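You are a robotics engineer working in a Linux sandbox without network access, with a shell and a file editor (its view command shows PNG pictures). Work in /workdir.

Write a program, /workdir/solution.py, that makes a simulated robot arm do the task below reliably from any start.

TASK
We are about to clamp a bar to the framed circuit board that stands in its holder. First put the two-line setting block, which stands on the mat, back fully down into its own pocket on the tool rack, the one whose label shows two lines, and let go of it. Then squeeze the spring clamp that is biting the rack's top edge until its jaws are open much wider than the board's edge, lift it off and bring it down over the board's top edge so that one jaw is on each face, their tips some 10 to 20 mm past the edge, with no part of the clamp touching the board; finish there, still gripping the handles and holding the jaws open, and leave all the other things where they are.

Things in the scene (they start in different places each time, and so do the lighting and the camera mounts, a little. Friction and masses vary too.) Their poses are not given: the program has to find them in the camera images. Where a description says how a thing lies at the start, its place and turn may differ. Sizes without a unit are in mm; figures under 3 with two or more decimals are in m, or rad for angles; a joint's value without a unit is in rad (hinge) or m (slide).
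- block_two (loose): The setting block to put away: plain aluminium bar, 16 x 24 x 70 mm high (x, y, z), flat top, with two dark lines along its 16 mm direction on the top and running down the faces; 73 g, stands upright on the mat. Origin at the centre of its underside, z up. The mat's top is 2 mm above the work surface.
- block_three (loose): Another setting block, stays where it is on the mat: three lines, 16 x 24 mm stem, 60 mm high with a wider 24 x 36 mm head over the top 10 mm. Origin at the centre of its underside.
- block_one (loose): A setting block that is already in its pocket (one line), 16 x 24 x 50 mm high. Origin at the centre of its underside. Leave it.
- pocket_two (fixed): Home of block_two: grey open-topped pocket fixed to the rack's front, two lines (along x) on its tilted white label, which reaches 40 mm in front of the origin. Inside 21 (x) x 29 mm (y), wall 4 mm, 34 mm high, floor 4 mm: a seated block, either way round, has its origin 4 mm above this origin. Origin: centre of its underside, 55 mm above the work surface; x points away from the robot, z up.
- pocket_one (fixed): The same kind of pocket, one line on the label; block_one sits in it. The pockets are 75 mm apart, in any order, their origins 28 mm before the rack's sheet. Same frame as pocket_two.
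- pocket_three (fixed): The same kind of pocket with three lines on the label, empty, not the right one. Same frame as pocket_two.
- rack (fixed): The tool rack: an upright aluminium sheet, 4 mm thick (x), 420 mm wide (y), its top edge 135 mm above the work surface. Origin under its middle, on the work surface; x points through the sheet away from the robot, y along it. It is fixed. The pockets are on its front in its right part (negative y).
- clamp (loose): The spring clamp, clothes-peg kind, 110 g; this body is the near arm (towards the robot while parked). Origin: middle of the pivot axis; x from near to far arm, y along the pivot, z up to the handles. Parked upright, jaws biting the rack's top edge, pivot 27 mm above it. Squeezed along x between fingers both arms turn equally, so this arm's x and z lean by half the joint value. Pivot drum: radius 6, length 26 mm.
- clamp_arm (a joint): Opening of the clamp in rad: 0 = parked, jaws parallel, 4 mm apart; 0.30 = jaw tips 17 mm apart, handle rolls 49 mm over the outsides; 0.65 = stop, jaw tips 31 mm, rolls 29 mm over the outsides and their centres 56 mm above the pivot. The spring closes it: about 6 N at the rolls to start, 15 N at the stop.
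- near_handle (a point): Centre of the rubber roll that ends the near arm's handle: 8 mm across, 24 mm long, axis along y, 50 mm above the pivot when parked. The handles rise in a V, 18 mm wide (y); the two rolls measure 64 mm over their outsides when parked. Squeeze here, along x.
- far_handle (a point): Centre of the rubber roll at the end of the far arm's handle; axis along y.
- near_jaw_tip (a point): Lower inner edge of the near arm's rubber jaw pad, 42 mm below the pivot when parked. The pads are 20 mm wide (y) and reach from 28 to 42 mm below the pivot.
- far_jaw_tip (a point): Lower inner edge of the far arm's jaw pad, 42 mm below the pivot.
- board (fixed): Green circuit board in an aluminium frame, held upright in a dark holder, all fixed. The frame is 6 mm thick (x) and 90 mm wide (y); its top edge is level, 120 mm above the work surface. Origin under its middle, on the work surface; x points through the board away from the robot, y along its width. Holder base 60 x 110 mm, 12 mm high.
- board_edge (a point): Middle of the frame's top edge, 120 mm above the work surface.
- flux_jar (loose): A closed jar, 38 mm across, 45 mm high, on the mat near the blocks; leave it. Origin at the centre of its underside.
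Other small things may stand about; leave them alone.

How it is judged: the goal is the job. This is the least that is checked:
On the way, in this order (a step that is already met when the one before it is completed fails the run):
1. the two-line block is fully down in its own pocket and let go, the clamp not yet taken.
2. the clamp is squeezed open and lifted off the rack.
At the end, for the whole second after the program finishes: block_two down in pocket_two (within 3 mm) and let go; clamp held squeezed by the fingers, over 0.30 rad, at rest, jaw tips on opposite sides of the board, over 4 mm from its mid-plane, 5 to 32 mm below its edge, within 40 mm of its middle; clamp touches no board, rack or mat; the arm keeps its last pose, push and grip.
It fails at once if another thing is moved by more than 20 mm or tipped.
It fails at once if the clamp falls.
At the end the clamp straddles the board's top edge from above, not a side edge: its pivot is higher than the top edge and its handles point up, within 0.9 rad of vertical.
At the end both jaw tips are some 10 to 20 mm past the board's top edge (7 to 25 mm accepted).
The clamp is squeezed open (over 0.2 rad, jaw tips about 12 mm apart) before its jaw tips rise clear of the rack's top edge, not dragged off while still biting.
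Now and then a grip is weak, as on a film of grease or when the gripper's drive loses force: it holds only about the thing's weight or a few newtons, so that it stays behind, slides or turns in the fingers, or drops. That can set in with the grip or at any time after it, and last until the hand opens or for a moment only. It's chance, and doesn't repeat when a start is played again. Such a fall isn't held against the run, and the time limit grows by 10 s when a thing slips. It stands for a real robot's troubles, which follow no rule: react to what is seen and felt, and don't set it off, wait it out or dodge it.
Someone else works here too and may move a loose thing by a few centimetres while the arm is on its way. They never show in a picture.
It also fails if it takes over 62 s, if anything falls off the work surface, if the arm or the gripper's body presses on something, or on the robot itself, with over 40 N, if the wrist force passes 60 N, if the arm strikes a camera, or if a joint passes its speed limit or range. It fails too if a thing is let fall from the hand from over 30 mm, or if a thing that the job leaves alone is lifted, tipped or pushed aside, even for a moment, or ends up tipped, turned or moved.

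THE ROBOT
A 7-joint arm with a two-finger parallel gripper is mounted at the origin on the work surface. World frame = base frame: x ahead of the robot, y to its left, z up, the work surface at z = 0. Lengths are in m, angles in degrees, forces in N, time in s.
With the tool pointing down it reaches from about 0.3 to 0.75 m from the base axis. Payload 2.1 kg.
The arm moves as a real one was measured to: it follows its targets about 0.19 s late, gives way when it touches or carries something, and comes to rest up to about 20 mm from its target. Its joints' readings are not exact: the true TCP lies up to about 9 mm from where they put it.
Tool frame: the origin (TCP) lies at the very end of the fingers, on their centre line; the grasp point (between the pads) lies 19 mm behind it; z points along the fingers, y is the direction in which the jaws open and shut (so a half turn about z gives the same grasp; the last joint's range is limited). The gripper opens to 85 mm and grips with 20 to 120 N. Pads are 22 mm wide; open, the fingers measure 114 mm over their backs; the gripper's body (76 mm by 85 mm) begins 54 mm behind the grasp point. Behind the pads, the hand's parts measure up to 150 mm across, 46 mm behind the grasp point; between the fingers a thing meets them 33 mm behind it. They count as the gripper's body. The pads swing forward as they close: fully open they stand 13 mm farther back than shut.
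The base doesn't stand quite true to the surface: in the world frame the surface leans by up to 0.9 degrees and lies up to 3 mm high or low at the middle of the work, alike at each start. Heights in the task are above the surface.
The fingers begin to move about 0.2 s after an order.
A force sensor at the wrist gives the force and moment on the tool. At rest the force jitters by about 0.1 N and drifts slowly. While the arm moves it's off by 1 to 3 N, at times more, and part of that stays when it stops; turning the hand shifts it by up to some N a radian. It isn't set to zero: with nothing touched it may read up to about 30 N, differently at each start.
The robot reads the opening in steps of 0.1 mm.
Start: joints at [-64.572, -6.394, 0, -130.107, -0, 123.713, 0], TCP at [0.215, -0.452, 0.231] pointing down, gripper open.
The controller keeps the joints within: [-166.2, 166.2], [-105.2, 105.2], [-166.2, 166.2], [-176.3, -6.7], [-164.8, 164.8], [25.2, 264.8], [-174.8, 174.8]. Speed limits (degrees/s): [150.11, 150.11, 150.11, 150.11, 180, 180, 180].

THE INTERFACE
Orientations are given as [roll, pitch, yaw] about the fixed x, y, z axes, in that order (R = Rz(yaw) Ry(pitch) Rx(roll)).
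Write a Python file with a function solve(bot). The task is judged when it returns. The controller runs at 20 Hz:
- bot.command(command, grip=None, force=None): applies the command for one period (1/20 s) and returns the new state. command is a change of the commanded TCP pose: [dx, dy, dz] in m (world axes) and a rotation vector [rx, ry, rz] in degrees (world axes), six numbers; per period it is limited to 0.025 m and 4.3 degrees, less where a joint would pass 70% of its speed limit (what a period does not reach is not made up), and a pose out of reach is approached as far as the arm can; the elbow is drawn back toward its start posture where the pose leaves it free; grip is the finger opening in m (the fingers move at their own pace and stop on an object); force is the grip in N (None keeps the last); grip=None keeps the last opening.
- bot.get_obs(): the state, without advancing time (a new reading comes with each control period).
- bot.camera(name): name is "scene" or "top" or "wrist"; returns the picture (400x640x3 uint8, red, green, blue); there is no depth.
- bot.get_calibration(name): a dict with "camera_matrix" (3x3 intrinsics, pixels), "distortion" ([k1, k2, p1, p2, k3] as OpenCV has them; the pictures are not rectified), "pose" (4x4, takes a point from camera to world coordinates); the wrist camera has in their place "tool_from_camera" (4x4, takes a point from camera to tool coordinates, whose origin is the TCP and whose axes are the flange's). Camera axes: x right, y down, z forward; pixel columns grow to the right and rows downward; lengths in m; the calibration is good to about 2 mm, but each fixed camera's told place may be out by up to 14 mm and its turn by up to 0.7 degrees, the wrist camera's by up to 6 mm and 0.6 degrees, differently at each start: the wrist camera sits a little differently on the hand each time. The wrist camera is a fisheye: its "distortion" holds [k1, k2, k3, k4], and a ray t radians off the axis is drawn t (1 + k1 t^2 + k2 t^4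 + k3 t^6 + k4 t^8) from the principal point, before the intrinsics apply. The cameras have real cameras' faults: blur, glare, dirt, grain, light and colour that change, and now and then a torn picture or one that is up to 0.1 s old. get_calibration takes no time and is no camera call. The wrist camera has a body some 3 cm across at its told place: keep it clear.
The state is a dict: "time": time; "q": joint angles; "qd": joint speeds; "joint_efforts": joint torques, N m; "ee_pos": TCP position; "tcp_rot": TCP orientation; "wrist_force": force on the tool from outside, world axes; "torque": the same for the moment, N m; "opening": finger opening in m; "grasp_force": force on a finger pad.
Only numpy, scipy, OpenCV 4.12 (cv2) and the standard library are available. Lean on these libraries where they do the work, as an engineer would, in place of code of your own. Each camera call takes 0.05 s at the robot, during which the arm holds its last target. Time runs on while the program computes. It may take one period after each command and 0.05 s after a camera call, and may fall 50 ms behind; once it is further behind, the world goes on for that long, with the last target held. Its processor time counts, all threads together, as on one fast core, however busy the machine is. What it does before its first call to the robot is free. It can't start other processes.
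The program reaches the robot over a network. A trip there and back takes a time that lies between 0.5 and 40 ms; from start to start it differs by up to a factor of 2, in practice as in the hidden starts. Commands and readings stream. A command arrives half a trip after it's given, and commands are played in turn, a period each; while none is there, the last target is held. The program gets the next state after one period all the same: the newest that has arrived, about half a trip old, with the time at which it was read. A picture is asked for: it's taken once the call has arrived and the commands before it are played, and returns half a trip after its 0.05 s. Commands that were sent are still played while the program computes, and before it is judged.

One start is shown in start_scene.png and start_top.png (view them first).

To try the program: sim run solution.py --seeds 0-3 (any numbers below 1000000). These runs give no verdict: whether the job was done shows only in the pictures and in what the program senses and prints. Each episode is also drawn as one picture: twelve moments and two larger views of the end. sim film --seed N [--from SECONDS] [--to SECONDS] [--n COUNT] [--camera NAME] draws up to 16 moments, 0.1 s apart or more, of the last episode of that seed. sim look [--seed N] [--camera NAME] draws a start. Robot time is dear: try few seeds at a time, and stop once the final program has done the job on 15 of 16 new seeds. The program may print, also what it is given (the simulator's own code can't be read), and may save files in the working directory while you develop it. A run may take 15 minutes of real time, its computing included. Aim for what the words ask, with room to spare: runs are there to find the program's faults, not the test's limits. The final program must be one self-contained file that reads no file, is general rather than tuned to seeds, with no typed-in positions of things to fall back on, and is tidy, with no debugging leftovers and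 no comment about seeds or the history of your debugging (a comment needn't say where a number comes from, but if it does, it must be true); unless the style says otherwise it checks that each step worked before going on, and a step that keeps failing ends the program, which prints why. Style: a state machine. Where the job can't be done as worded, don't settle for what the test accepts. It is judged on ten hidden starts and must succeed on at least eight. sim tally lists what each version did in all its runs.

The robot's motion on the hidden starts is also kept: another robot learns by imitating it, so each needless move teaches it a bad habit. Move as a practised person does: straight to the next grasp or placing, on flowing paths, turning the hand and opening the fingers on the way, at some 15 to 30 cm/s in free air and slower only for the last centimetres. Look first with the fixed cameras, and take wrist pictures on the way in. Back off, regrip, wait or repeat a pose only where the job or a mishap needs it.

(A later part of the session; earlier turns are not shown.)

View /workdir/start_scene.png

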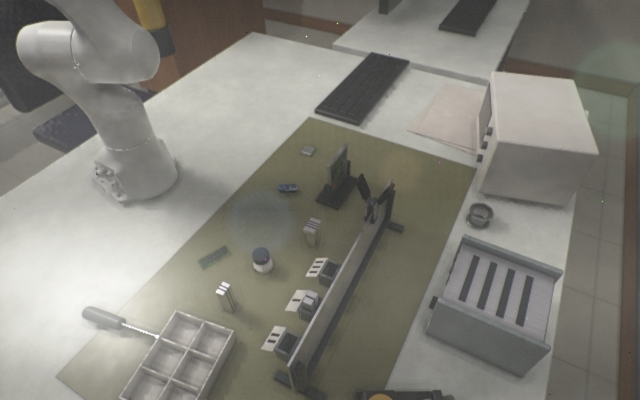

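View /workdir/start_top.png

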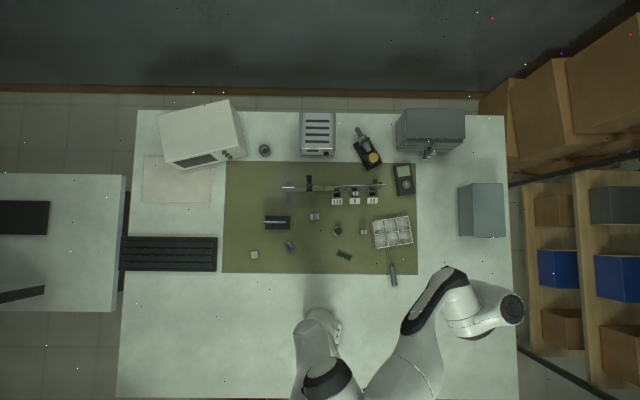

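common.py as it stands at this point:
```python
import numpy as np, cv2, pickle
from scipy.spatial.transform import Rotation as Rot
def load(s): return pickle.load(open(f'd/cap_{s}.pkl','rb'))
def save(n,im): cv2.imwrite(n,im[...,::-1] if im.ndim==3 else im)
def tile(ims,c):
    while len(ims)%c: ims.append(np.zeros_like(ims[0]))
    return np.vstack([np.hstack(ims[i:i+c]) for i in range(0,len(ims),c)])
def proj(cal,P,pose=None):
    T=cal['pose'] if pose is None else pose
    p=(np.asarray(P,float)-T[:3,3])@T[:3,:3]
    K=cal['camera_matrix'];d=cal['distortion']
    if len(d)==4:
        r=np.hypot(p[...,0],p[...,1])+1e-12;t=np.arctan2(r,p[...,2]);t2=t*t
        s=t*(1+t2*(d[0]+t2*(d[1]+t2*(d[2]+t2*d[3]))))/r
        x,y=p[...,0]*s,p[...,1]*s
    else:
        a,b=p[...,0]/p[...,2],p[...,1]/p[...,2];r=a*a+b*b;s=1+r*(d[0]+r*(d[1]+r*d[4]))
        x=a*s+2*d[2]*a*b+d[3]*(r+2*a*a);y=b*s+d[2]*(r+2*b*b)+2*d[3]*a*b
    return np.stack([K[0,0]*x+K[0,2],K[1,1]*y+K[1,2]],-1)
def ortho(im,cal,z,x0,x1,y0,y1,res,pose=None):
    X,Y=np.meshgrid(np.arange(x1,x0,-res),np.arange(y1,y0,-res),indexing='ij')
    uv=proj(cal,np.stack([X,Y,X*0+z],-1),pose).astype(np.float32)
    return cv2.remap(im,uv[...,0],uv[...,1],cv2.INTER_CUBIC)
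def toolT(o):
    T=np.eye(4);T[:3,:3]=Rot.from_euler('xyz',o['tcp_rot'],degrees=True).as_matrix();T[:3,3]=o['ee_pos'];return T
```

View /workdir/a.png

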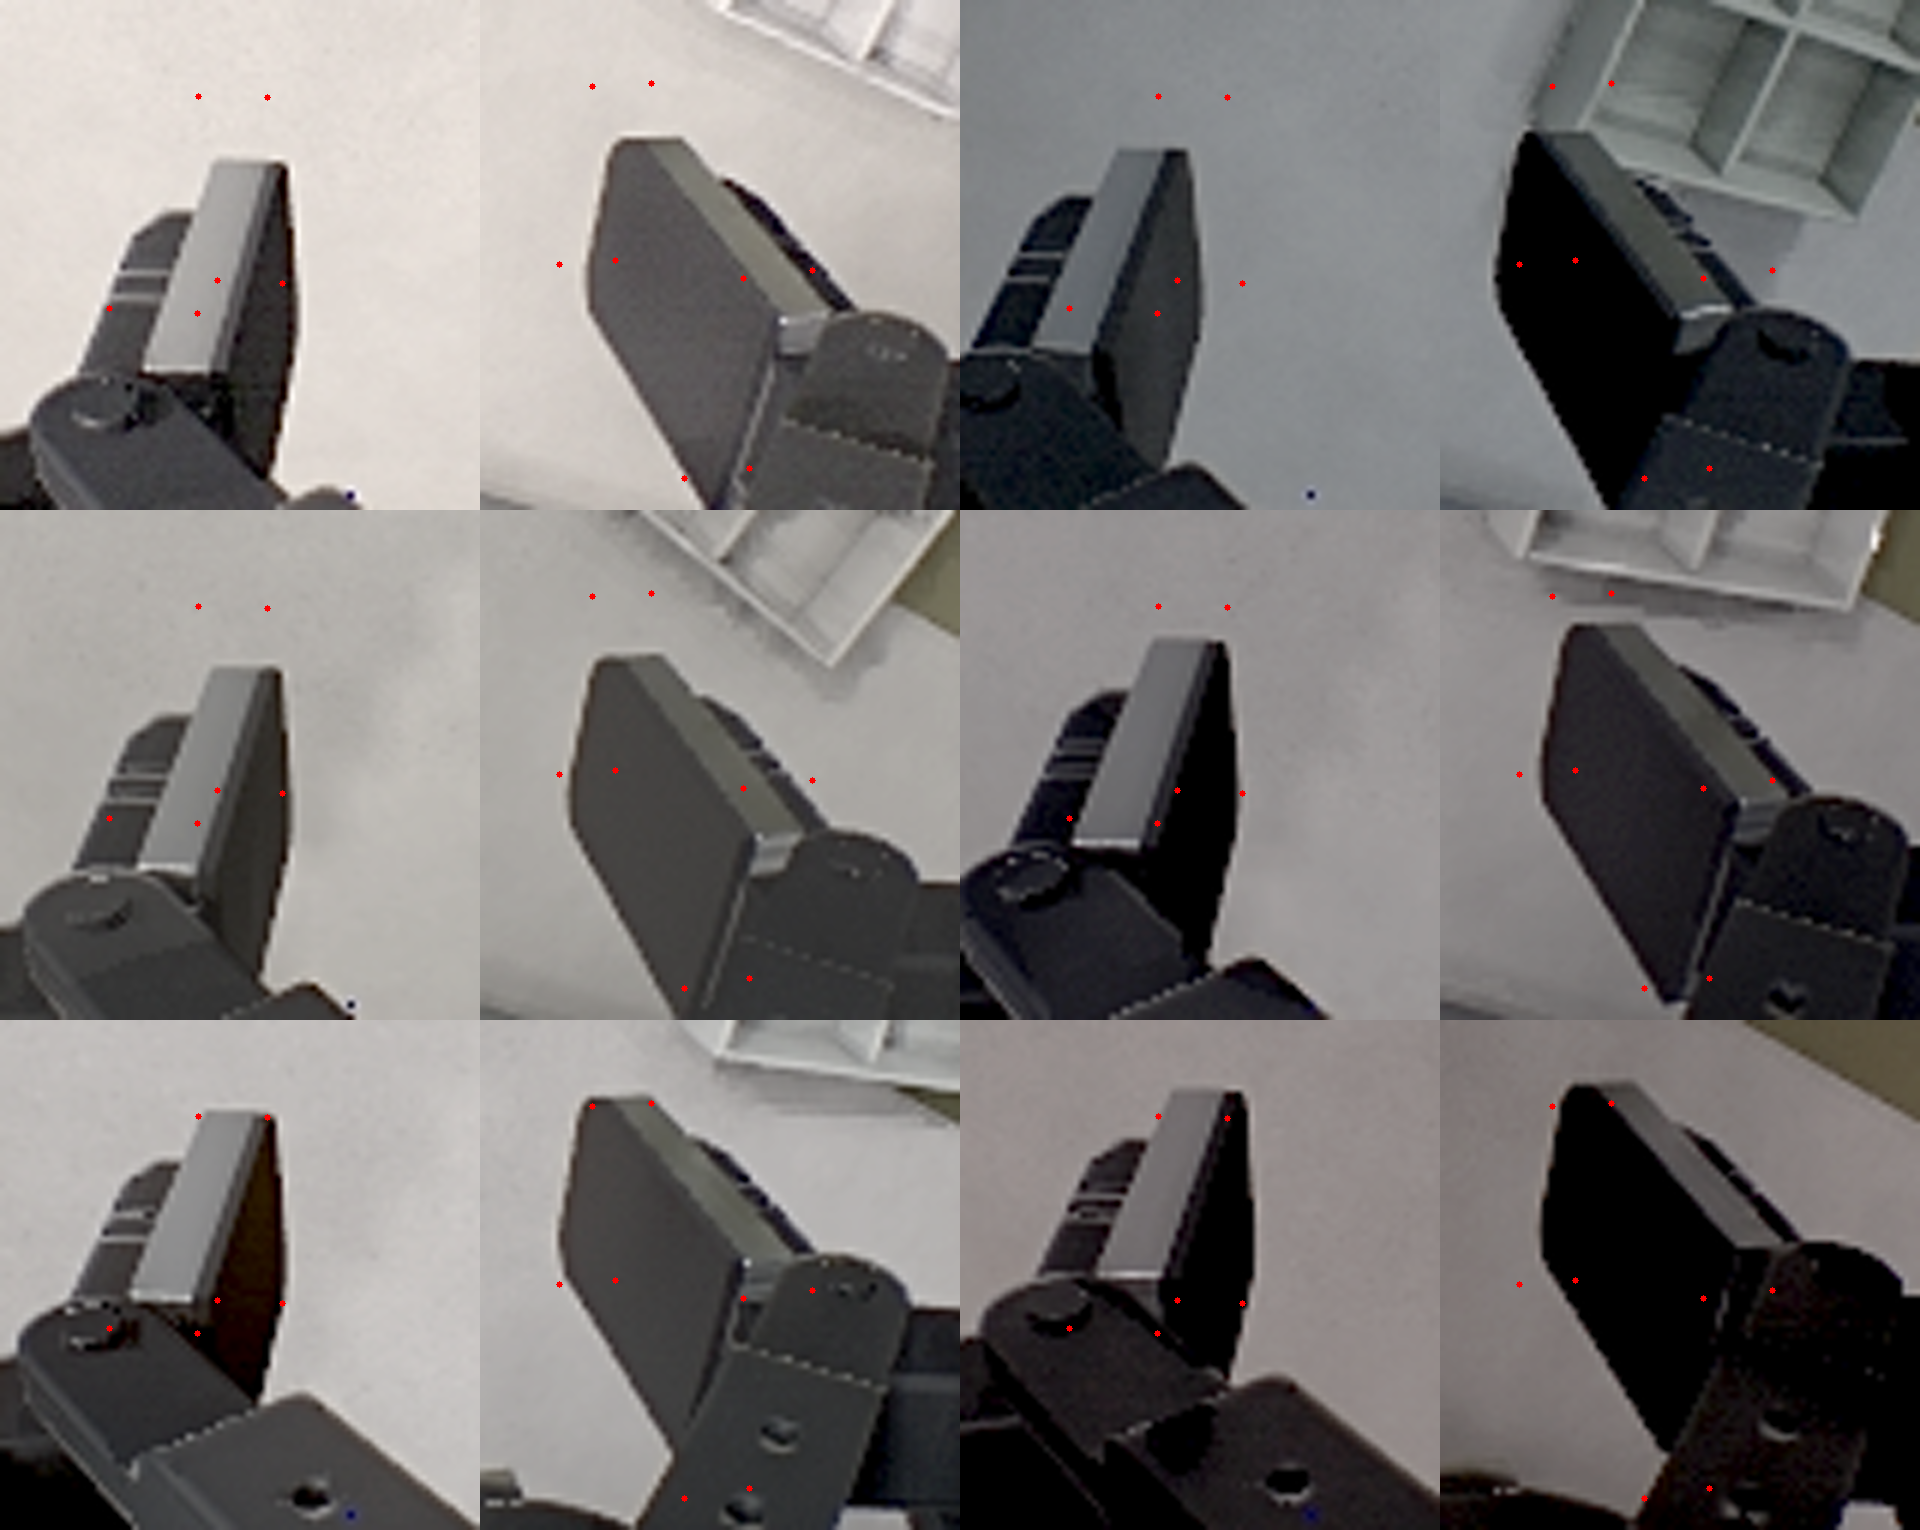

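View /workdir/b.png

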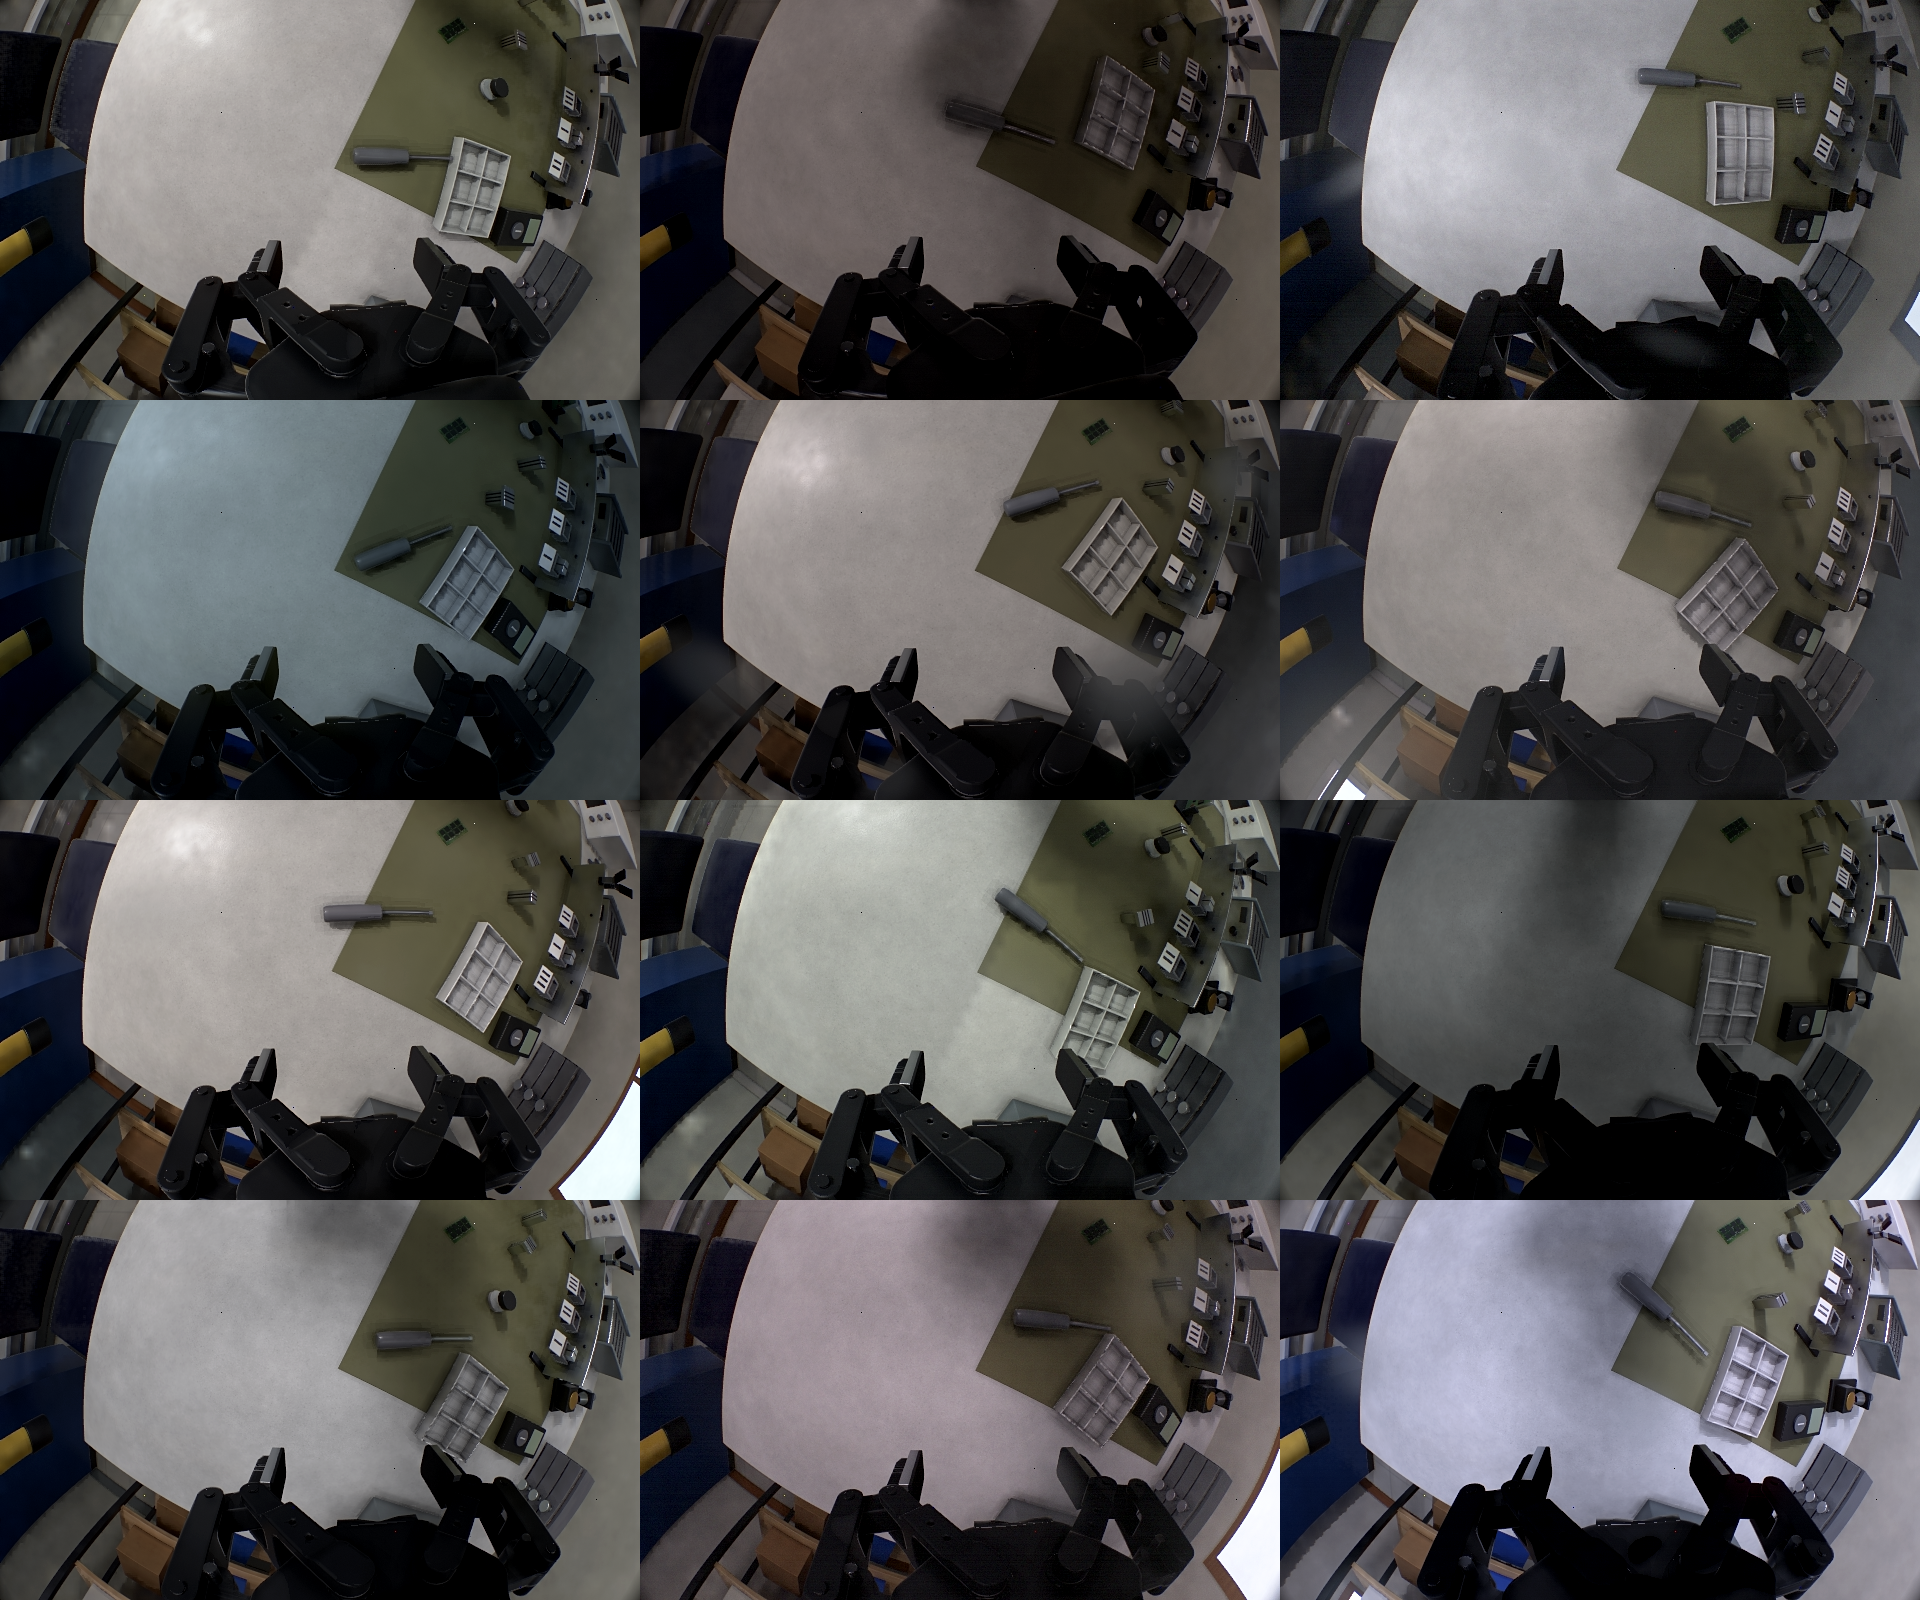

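```bash
cd /workdir; cat > p1_core.py <<'E'
"""Put the two-line setting block into its pocket, then hold the spring clamp open over the board.

Things are found by matching their edges, modelled in 3-D, to the pictures: roughly in the two
fixed cameras, then exactly in the wrist camera, whose mount is first calibrated on the finger
pads. The job itself is a state machine (class Job). Units: m, rad, s, N; shapes are drawn in mm.
"""
from collections import deque, namedtuple

import cv2
import numpy as np
from scipy.spatial.transform import Rotation

MM = 1e-3
DEG = np.pi / 180
UP = np.array([0.0, 0.0, 1.0])


# ---------------------------------------------------------------- poses

def pose(xyz=(0, 0, 0), yaw=0.0, pitch=0.0, roll=0.0):
    T = np.eye(4)
    T[:3, :3] = Rotation.from_euler("xyz", [roll, pitch, yaw]).as_matrix()
    T[:3, 3] = xyz
    return T


def apply(T, points):
    return np.asarray(points, float) @ T[:3, :3].T + T[:3, 3]


def inverse(T):
    return np.linalg.inv(T)


def shifted(T, offset):
    T = T.copy()
    T[:3, 3] += offset
    return T


def difference(A, B):
    """The shift and rotation vector, in world axes, that take pose B to pose A."""
    return np.r_[A[:3, 3] - B[:3, 3], Rotation.from_matrix(A[:3, :3] @ B[:3, :3].T).as_rotvec()]


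def moved(T, change):
    T = shifted(T, change[:3])
    T[:3, :3] = cv2.Rodrigues(np.array(change[3:], float))[0] @ T[:3, :3]
    return T


def yaw_of(T):
    return np.arctan2(T[1, 0], T[0, 0])


def tilt_of(T):
    return np.arccos(np.clip(T[2, 2], -1, 1))


def distance(A, B):
    return np.linalg.norm(A[:3, 3] - B[:3, 3])


def unit(v):
    return v / (np.linalg.norm(v, axis=-1, keepdims=True) + 1e-12)


def dot(a, b):
    return np.einsum("...i,...i", a, b)


# ---------------------------------------------------------------- edge models

class Shape:
    """Points along a thing's edges, and the boxes that can hide them. Drawn in mm."""

    def __init__(self, spacing):
        self.spacing = spacing
        self.rows = []
        self.solids = []
        self.frame = np.eye(4)

    def edge(self, a, b, bright=(0, 0, 0), faces=None, radius=0.0, weight=1.0):
        """bright points to the brighter side, if known; faces are the normals of the two faces
        that meet here; a radius makes it one side of a cylinder with the axis a-b."""
        a, b = apply(self.frame, [a, b])
        R = self.frame[:3, :3]
        n = max(2, round(np.linalg.norm(b - a) / self.spacing))
        normals = np.zeros(6) if faces is None else (np.array(faces) @ R.T).ravel()
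        rest = np.r_[unit(b - a), R @ bright, normals, radius * MM, weight]
        self.rows += [np.r_[(a + (b - a) * (k + 0.5) / n) * MM, rest] for k in range(n)]

    def patch(self, x, y, z, shade, weight=1.0):
        """A level rectangle, brighter (shade 1) or darker (-1) than what is round it, or either (0)."""
        for k, inward in enumerate((shade, -shade)):
            self.edge((x[k], y[0], z), (x[k], y[1], z), (inward, 0, 0), weight=weight)
            self.edge((x[0], y[k], z), (x[1], y[k], z), (0, inward, 0), weight=weight)

    def solid(self, x, y, z):
        limits = np.sort(np.array([x, y, z], float)) * MM
        T = self.frame.copy()
        T[:3, 3] *= MM
        self.solids.append((T @ pose(limits.mean(1)), np.diff(limits).ravel() / 2))

    def box(self, x, y, z, shade=0, weight=1.0, along=(0, 1, 2), shortest=5):
        """A solid box with its edges along the given axes; shade applies to its silhouette."""
        self.solid(x, y, z)
        limits = np.sort(np.array([x, y, z], float))
        for i in along:
            j, k = (i + 1) % 3, (i + 2) % 3
            if limits[i, 1] - limits[i, 0] < shortest:
                continue
            for u, v in np.ndindex(2, 2):
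                ends = np.zeros((2, 3))
                ends[:, i], ends[:, j], ends[:, k] = limits[i], limits[j, u], limits[k, v]
                faces = np.eye(3)[[j, k]] * [[2 * u - 1], [2 * v - 1]]
                self.edge(*ends, -shade * faces.sum(0), faces, weight=weight)

    def done(self):
        rows = np.array(self.rows)
        self.points, self.tangents, self.bright, self.face1, self.face2 = np.split(rows[:, :15], 5, axis=1)
        self.radius, self.weight = rows[:, 15], rows[:, 16]
        return self


def hidden(eye, points, solids, margin):
    """Which points have one of the boxes, grown by margin, between them and the eye."""
    if not solids:
        return np.zeros(len(points), bool)
    frames = np.array([T for T, _ in solids])
    half = np.array([size for _, size in solids])[:, None] + margin
    start = (eye - frames[:, None, :3, 3]) @ frames[:, :3, :3]
    ray = (points - eye) @ frames[:, :3, :3] + 1e-12
    t1, t2 = (-half - start) / ray, (half - start) / ray
    enter, leave = np.minimum(t1, t2).max(2), np.maximum(t1, t2).min(2)
    return ((enter < leave) & (enter < 1) & (leave > 0)).any(0)


def placed(solids, T):
    return [(T @ frame, size) for frame, size in solids]


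# ---------------------------------------------------------------- pictures

Seen = namedtuple("Seen", "points tangents bright weight")
Match = namedtuple("Match", "pose score")


class View:
    """One picture, with the pose of its camera and the boxes that stand in its way."""

    def __init__(self, picture, calibration, camera_pose, blockers=()):
        self.K = np.asarray(calibration["camera_matrix"])
        self.distortion = np.asarray(calibration["distortion"])
        self.pose, self.eye, self.blockers = camera_pose, camera_pose[:3, 3], list(blockers)
        grey = cv2.transform(picture.astype(np.float32), np.float32([[0.3, 0.4, 0.3]]))
        self.tone = cv2.GaussianBlur(cv2.log(grey + float(4 + 0.25 * grey.mean())), (0, 0), 0.6)
        grain = float(np.median(np.abs(np.diff(self.tone[100:300:4, 160:480], axis=1))))
        self.faint = 0.02 + 3 * grain

    def project(self, points):
        x, y, z = np.moveaxis((points - self.eye) @ self.pose[:3, :3], -1, 0)
        k = self.distortion
        if len(k) == 4:
            r = np.hypot(x, y) + 1e-12
            t = np.arctan2(r, z)
            scale = t * np.polyval([*k[::-1], 1], t * t) / r
            u, v = x * scale, y * scale
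        else:
            x, y = x / z, y / z
            r2 = np.minimum(x * x + y * y, 1.5)
            scale = np.polyval([k[4], k[1], k[0], 1], r2)
            u = x * scale + 2 * k[2] * x * y + k[3] * (r2 + 2 * x * x)
            v = y * scale + 2 * k[3] * x * y + k[2] * (r2 + 2 * y * y)
        return np.stack([self.K[0, 0] * u + self.K[0, 2], self.K[1, 1] * v + self.K[1, 2]], -1)

    def sample(self, pixels, border=cv2.BORDER_REPLICATE):
        return cv2.remap(self.tone, pixels.astype(np.float32), None, cv2.INTER_LINEAR, borderMode=border)

    def visible(self, shape, T, anywhere=False):
        """The shape's edge points that face this camera with the shape at pose T, in world axes."""
        eye = apply(inverse(T), self.eye)
        ray = unit(shape.points - eye)
        across = unit(np.cross(shape.tangents, ray)) * shape.radius[:, None]
        points, bright = shape.points + across, shape.bright + across
        front1, front2 = dot(shape.face1, ray) < 0, dot(shape.face2, ray) < 0
        keep = (front1 | front2 | ~shape.face1.any(1)) & ~hidden(eye, points, shape.solids, -0.4 * MM)
        crease = front1 & front2
        bright[crease] = 0
        weight = shape.weight * np.where(crease, 0.5, 1) * np.linalg.norm(np.cross(shape.tangents, ray), axis=1)
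        points = apply(T, points)
        if not anywhere:
            keep &= ~hidden(self.eye, points, self.blockers, 1 * MM)
            keep &= (np.abs(self.project(points) - [320, 200]) < [314, 194]).all(1)
        R = T[:3, :3].T
        return Seen(points[keep], shape.tangents[keep] @ R, unit(bright[keep]) @ R, weight[keep])

    def profiles(self, seen, reach):
        """Edge strength (up to 1) across each point, in half-pixel steps up to reach pixels away."""
        at, ahead, aside = self.project(seen.points + MM * np.array([0 * seen.points, seen.tangents, seen.bright]))
        along = unit(ahead - at)
        normal = along[:, ::-1] * [1, -1]
        steps = np.arange(-reach - 0.5, reach + 0.6, 0.5)
        grid = at[:, None] + steps[:, None] * normal[:, None]
        tone = sum(self.sample(grid + k * along[:, None]) for k in (-1, 0, 1)) / 3
        slope = tone[:, 2:] - tone[:, :-2]
        sign = np.sign(dot(aside - at, normal))[:, None]
        slope = np.where(seen.bright.any(1)[:, None], slope * sign, np.abs(slope))
        return at, normal, steps[1:-1], slope / (np.abs(slope) + self.faint)

    def score(self, shape, T):
        """How well the picture bears out the shape at pose T: about 0 for not at all, up to 1."""
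        seen = self.visible(shape, T)
        if len(seen.points) < 8:
            return 0.0
        strength = self.profiles(seen, 0.5)[3].max(1) - 0.15
        return float(np.average(strength, weights=seen.weight)) / 0.85

    def fit(self, shape, T, slack, reaches=(4, 3, 2, 1.5), pivot=(0, 0, 0), prior=None):
        """Move the shape from pose T onto the picture's edges. slack is how far it may be from
        the prior pose (by default T): along, then about, its own axes, turning about pivot."""
        slack = np.asarray(slack, float) + 1e-9
        base = (T if prior is None else prior) @ pose(pivot)
        change = difference(inverse(base) @ T @ pose(pivot), np.eye(4))
        axes = base[:3, :3].T
        for reach in reaches:
            seen = self.visible(shape, T)
            if len(seen.points) < 8:
                return Match(T, 0.0)
            at, normal, steps, strength = self.profiles(seen, reach)
            inner = strength[:, 1:-1]
            peaks = inner * (inner >= strength[:, :-2]) * (inner >= strength[:, 2:])
            best = (peaks * np.exp(-0.5 * (steps[1:-1] / reach) ** 2)).argmax(1)
            rows = np.arange(len(best))
            low, top, high = (strength[rows, best + k] for k in range(3))
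            offset = steps[best + 1] + 0.25 * np.clip((high - low) / (2 * top - low - high + 1e-6), -1, 1)
            weight = seen.weight * np.maximum(peaks[rows, best], 0) ** 2

            arms = seen.points - apply(T, pivot)
            motion = [np.broadcast_to(a, arms.shape) for a in axes] + [np.cross(a, arms) for a in axes]
            J = dot(self.project(seen.points + 1e-4 * np.array(motion)) - at, normal).T / 1e-4 * slack
            step = np.zeros(6)
            for width in (reach, reach / 2, reach / 3, reach / 3):
                w = weight / (1 + ((offset - J @ step) / width) ** 2) ** 2
                step = np.linalg.solve(J.T * w @ J + np.eye(6), J.T @ (w * offset) - change / slack)
            change = change + step * slack
            T = base @ moved(np.eye(4), change) @ inverse(pose(pivot))
        return Match(T, self.score(shape, T))

    def sweep(self, shape, poses, half, step, level):
        """Score the shape at each pose, shifted all over +-half in x and y: array [pose, x, y].
        The picture is first redrawn as if seen from straight above, true to scale at height level."""
        def flatten(points):
            scale = (self.eye[2] - level) / (self.eye[2] - points[:, 2])
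            return self.eye[:2] + (points[:, :2] - self.eye[:2]) * scale[:, None], scale

        sights = [self.visible(shape, T, anywhere=True) for T in poses]
        flat, scale = flatten(np.vstack([seen.points for seen in sights]))
        pixel = step / 1.5
        low = (flat - scale[:, None] * half).min(0) - 2 * step
        high = (flat + scale[:, None] * half).max(0) + 2 * step
        cells = np.ceil((high - low) / pixel / 4).astype(int) + 1
        x, y = (low[k] + pixel * (4 * np.arange(cells[k]) + 1.5) for k in range(2))
        plane = np.stack(np.broadcast_arrays(x[:, None], y, level), -1)
        pixels = cv2.resize(self.project(plane).astype(np.float32), None, fx=4, fy=4)
        tone = cv2.GaussianBlur(self.sample(pixels), (0, 0), 0.7)
        size = np.linalg.norm(flat.mean(0) - self.eye[:2]), self.eye[2] - level
        gain = max(1.0, np.hypot(*size) / self.K[0, 0] / pixel) / 8
        gx, gy = cv2.Sobel(tone, -1, 0, 1, scale=gain), cv2.Sobel(tone, -1, 1, 0, scale=gain)
        length = cv2.magnitude(gx, gy) + 1e-6
        strength = length / (length + self.faint)
        if self.blockers:
            clear = ~hidden(self.eye, plane[::2, ::2].reshape(-1, 3), self.blockers, 2 * MM)
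            strength *= cv2.resize(np.float32(clear).reshape(plane[::2, ::2].shape[:2]), tone.shape[::-1])
        gx, gy = gx / length, gy / length
        signed = []
        for angle in np.arange(8) * np.pi / 8:
            cosine = gx * float(np.cos(angle)) + gy * float(np.sin(angle))
            signed.append(cv2.blur(strength * cosine * cosine * cosine * cosine * cosine, (2, 2), anchor=(0, 0)) if False else strength * cv2.pow(cosine, 5))
        either = [cv2.absdiff(m, 0) for m in signed]

        counts = np.round(np.array(half) / step).astype(int)
        scores = np.zeros((len(poses), *(2 * counts + 1)), np.float32)
        for seen, total in zip(sights, scores):
            at, scale = flatten(seen.points)
            along = flatten(seen.points + MM * seen.tangents)[0] - at
            turn = np.round((np.arctan2(along[:, 1], along[:, 0]) + np.pi / 2) / (np.pi / 8)).astype(int) % 8
            normal = np.c_[np.cos(turn * np.pi / 8), np.sin(turn * np.pi / 8)]
            sign = np.sign(dot(flatten(seen.points + MM * seen.bright)[0] - at, normal)) * seen.bright.any(1)
            corner = (at - scale[:, None] * counts * step - low) / pixel
            for (u, v), s, k, side, w in zip(corner, scale * step / pixel, turn, sign, seen.weight / seen.weight.sum()):
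                part = cv2.warpAffine((signed if side else either)[k], np.array([[s, 0, v], [0, s, u]]),
                                      total.shape[::-1], flags=cv2.INTER_LINEAR | cv2.WARP_INVERSE_MAP)
                cv2.scaleAdd(part, w * (side or 1), total, total)
        return scores


def peaks_of(scores, poses, step, count, apart=10 * MM):
    """The best few places in a sweep's scores, each at least apart from the others."""
    best, middle = scores.max(0), np.array(scores.shape[1:]) // 2
    found = []
    for _ in range(count):
        i, j = np.unravel_index(best.argmax(), best.shape)
        offset = np.r_[([i, j] - middle) * step, 0]
        found.append(Match(shifted(poses[scores[:, i, j].argmax()], offset), float(best[i, j])))
        cv2.circle(best, (int(j), int(i)), round(apart / step), -1, -1)
    return found

E
python3 - <<'E'
import re
s=open('/workdir/p1_core.py').read()
s=s.replace("cv2.blur(strength * cosine * cosine * cosine * cosine * cosine, (2, 2), anchor=(0, 0)) if False else ","")
open('/workdir/p1_core.py','w').write(s)
E
cat > p2_models.py <<'E'

# ---------------------------------------------------------------- the things

MAT = 2 * MM
BLOCK_HEIGHT = 70 * MM
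POCKET_RIM, POCKET_FLOOR = 34 * MM, 4 * MM
POCKETS = [pose((-28 * MM, y * MM, 55 * MM)) for y in (-160, -85, -10)]
RACK_TOP, BOARD_TOP = 135 * MM, 120 * MM
PIVOT_PARKED = RACK_TOP + 27 * MM
LABEL = pose((-29, 0, 28), pitch=-25 * DEG)


def pad_setback(opening):
    """How far behind the TCP the finger tips stand."""
    return 13 * MM * (max(opening, 0) / (85 * MM)) ** 2.6


def pads_shape(opening):
    """Outline of the two finger pads against a brighter ground, in the tool frame."""
    shape = Shape(2)
    tip = -pad_setback(opening) / MM
    for side in (1, -1):
        y = side * opening / MM / 2
        shape.edge((-11, y + side, tip), (-11, y + 7 * side, tip), (0, 0, 1), weight=2)
        shape.edge((-9, y, tip), (9, y, tip), (0, -side, 0))
        shape.edge((11, y, tip - 2), (11, y, tip - 28), (0, -side, 0))
    return shape.done()


def hand_solids(opening):
    """Boxes round the parts of the hand that the wrist camera sees, in the tool frame."""
    shape = Shape(1)
    y, tip = opening / MM / 2, -pad_setback(opening) / MM
    for side in (1, -1):
        shape.solid((-11, 11), (side * y, side * (y + 8)), (tip - 38, tip))
        shape.solid((-7, 11), (side * y, side * (y + 15)), (tip - 38, tip - 6))
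        shape.solid((-19, 19), (side * y, side * (y + 32)), (tip - 70, tip - 39))
        shape.solid((-19, 19), (side * 6, side * 75), (-130, -72))
    shape.solid((-30, 38), (-43, 43), (-140, -73))
    return shape.solids


def block_shape(spacing, lines=(-3.5, 3.5), head=(8, 12), height=70):
    shape = Shape(spacing)
    x, y = head
    shape.solid((-8, 8), (-12, 12), (0, height))
    shape.solid((-x, x), (-y, y), (height - 10, height))
    shape.patch((-x, x), (-y, y), height, 0)
    for line in lines:
        for side in (1, -1):
            shape.edge((-x, line + 1.25 * side, height), (x, line + 1.25 * side, height), (0, side, 0))
    shape.spacing *= 2.5
    for end in (1, -1):
        for side in (1, -1):
            faces = (end, 0, 0), (0, side, 0)
            shape.edge((8 * end, 12 * side, 0), (8 * end, 12 * side, height), faces=faces, weight=0.7)
            for line in lines:
                a = (8 * end, line + 1.25 * side)
                shape.edge((*a, 0), (*a, height), (0, side, 0), weight=0.7)
    shape.spacing /= 2.5
    for end in (1, -1):
        shape.edge((8 * end, -12, 0), (8 * end, 12, 0), weight=0.7)
        shape.edge((-8, 12 * end, 0), (8, 12 * end, 0), weight=0.7)
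    return shape.done()


def in_mm(T):
    T = T.copy()
    T[:3, 3] /= MM
    return T


def rack_shape(spacing, sheet=True):
    shape = Shape(spacing)
    for pocket in POCKETS:
        shape.frame = in_mm(pocket)
        shape.patch((-14.5, 14.5), (-18.5, 18.5), 34, 0, weight=0.5)
        shape.patch((-10.5, 10.5), (-14.5, 14.5), 34, -1, weight=0.5)
        shape.frame = in_mm(pocket) @ LABEL
        shape.patch((-12, 12), (-22, 22), 0, 1)
    shape.frame = np.eye(4)
    if sheet:
        shape.spacing *= 2.5
        shape.patch((-2, 2), (-210, 210), 135, 0, weight=0.7)
    shape.solid((-2, 2), (-210, 210), (0, 135))
    return shape.done()


def board_shape(spacing):
    shape = Shape(spacing)
    shape.patch((-3, 3), (-45, 45), 120, 1)
    shape.spacing *= 1.5
    shape.box((-3, 3), (-45, 45), (60, 120), along=(2,), weight=0.5)
    shape.solid((-3, 3), (-45, 45), (0, 120))
    shape.box((-30, 30), (-55, 55), (2, 12), -1, along=(0, 1))
    for side in (1, -1):
        shape.box((-8, 8), (side * 42, side * 52), (12, 60), -1, weight=0.3)
    return shape.done()


def clamp_shape(spacing, angle=0.0):
    """The clamp opened by angle: origin in the pivot, z up midway between the arms."""
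    shape = Shape(spacing)
    for side in (1, -1):
        arm = pose(pitch=-side * angle / 2)
        shape.frame = arm
        for radius in (4, -4):
            shape.edge((side * 28, -12, 50), (side * 28, 12, 50), radius=radius)
        for end in (1, -1):
            shape.edge((side * 25.5, end * 12, 50), (side * 30.5, end * 12, 50), (0, end, 0))
        shape.solid((side * 25, side * 31), (-12, 12), (47, 53))
        shape.box((side * 2, side * 8), (-10, 10), (-42, -28), -1, weight=0.7)
        shape.frame = arm @ pose((side * 28, 0, 50), pitch=side * 27 * DEG)
        shape.box((-2.5, 2.5), (-10, 10), (-38, -4), -1, along=(2,))
    return shape.done()

E
cat > viz.py <<'E'
from common import *
exec(open('p1_core.py').read()+open('p2_models.py').read())
np.set_printoptions(precision=2,suppress=True,linewidth=170)
def overlay(im,view,items,size=(640,480),margin=14,g=.6):
    S=[view.visible(sh,T) for sh,T in items]
    uv=np.vstack([view.project(s.points) for s in S])
    if not len(uv): return cv2.resize(im,size)
    lo,hi=uv.min(0)-margin,uv.max(0)+margin;k=min(size[0]/(hi-lo)[0],size[1]/(hi-lo)[1]);c=(lo+hi)/2
    M=np.array([[k,0,size[0]/2-k*c[0]],[0,k,size[1]/2-k*c[1]]])
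    im=(255*np.clip(im/max(np.percentile(im,99),1),0,1)**g).astype(np.uint8)
    b=cv2.warpAffine(im,M,size,flags=cv2.INTER_CUBIC)
    for s,col in zip(S,[(255,0,0),(0,255,255),(255,255,0),(255,0,255)]*4):
        for u in view.project(s.points): cv2.circle(b,tuple(int(v*8) for v in M@[*u,1]),12,col,-1,cv2.LINE_AA,3)
    return b
def txt(im,t): cv2.putText(im,t,(4,16),0,.55,(255,255,0),1,cv2.LINE_AA);return im
def show(T): return np.r_[T[:3,3]*1000,Rotation.from_matrix(T[:3,:3]).as_euler('xyz',degrees=True)]
def calib(im,c,opening):
    v=View(im,c,c['tool_from_camera']);sh=pads_shape(opening)
    P=[pose((0,0,z*MM)) for z in(-6,-3,0,3,6)]
    m=peaks_of(v.sweep(sh,P,(.016,.012),.0008,-.013),P,.0008,1)[0]
    f=v.fit(sh,m.pose,[.01]*3+[.005]*3,pivot=(-.076,.019,-.143),prior=np.eye(4))
    return v,sh,f
E
cat > t1.py <<'E'
from viz import *
import time
L=[];A=[]
for s in range(16):
    o,c,i=load(s);t=time.time()
    v,sh,f=calib(i['wrist'][1],c['wrist'],o['opening']);t=time.time()-t
    A.append(show(inverse(f.pose)@c['wrist']['tool_from_camera'])-show(c['wrist']['tool_from_camera']))
    print(s,A[-1],f.score,calib(i['wrist'][2],c['wrist'],o['opening'])[2].pose[:3,3]*1000-f.pose[:3,3]*1000,t)
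    L.append(overlay(i['wrist'][1],v,[(sh,f.pose)],(960,330),8))
print(np.mean(A,0),np.std(A,0))
save('a.png',tile(L[:8],2))
E
python3 t1.py
```

View /workdir/a.png

```text
0 [-5.03  1.8   2.99  0.02  0.02  0.08] 0.7791815705720763 [ 0.01 -0.    0.01] 0.018143653869628906
1 [-4.13 -4.14  2.53  0.02  0.02  0.06] 0.8080455444211255 [-0.   -0.   -0.02] 0.01372528076171875
2 [-4.93  0.94  1.1   0.02  0.02  0.04] 0.7793631567414361 [-0.02  0.   -0.01] 0.012409687042236328
3 [-1.4   0.12  3.84  0.01 -0.03 -0.03] 0.7956770894658539 [ 0.   -0.    0.01] 0.012862920761108398
4 [-0.73  0.03 -3.32  0.   -0.01  0.02] 0.7781888616032586 [ 0.   -0.    0.01] 0.013245344161987305
5 [ 3.91  1.58 -1.43 -0.01 -0.02 -0.03] 0.710868354779618 [ 0.04 -0.01 -0.03] 0.012256860733032227
6 [-2.11  1.83  5.47  0.01 -0.01  0.03] 0.7432015541331414 [-0.02  0.01 -0.02] 0.012867927551269531
7 [-1.95 -1.56  2.69  0.01 -0.01  0.01] 0.7887140668083202 [-0.   -0.   -0.01] 0.012174606323242188
8 [-1.69 -1.97  2.86  0.   -0.03 -0.04] 0.7040122634226114 [-0.04  0.01 -0.  ] 0.013031482696533203
9 [-2.07  2.42  2.89  0.01 -0.02  0.01] 0.8168690788272617 [-0.01  0.02 -0.03] 0.012436389923095703
10 [-5.46 -3.8  -1.48  0.01  0.02  0.05] 0.8032940126157003 [-0.  0. -0.] 0.012525320053100586
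11 [-5.11  1.84 -0.06  0.01  0.01  0.03] 0.779253017361499 [ 0.   -0.01  0.02] 0.01236724853515625
12 [-0.18 -0.43  4.56  0.01 -0.07 -0.09] 0.7553664873372778 [-0.01  0.   -0.04] 0.012707948684692383
13 [-1.93  3.26  4.36  0.02 -0.01 -0.01] 0.8885690147432617 [-0.23 -0.08 -0.42] 0.012814998626708984
14 [-4.66  1.36  2.07  0.01 -0.01  0.02] 0.7771314364704852 [ 0.03 -0.01  0.04] 0.014404296875
15 [-1.15 -5.25  4.9   0.01 -0.   -0.01] 0.8036328308775232 [ 0.   -0.    0.01] 0.013297557830810547
[-2.41 -0.12  2.12  0.01 -0.01  0.01] [2.36 2.46 2.45 0.01 0.02 0.04]
```

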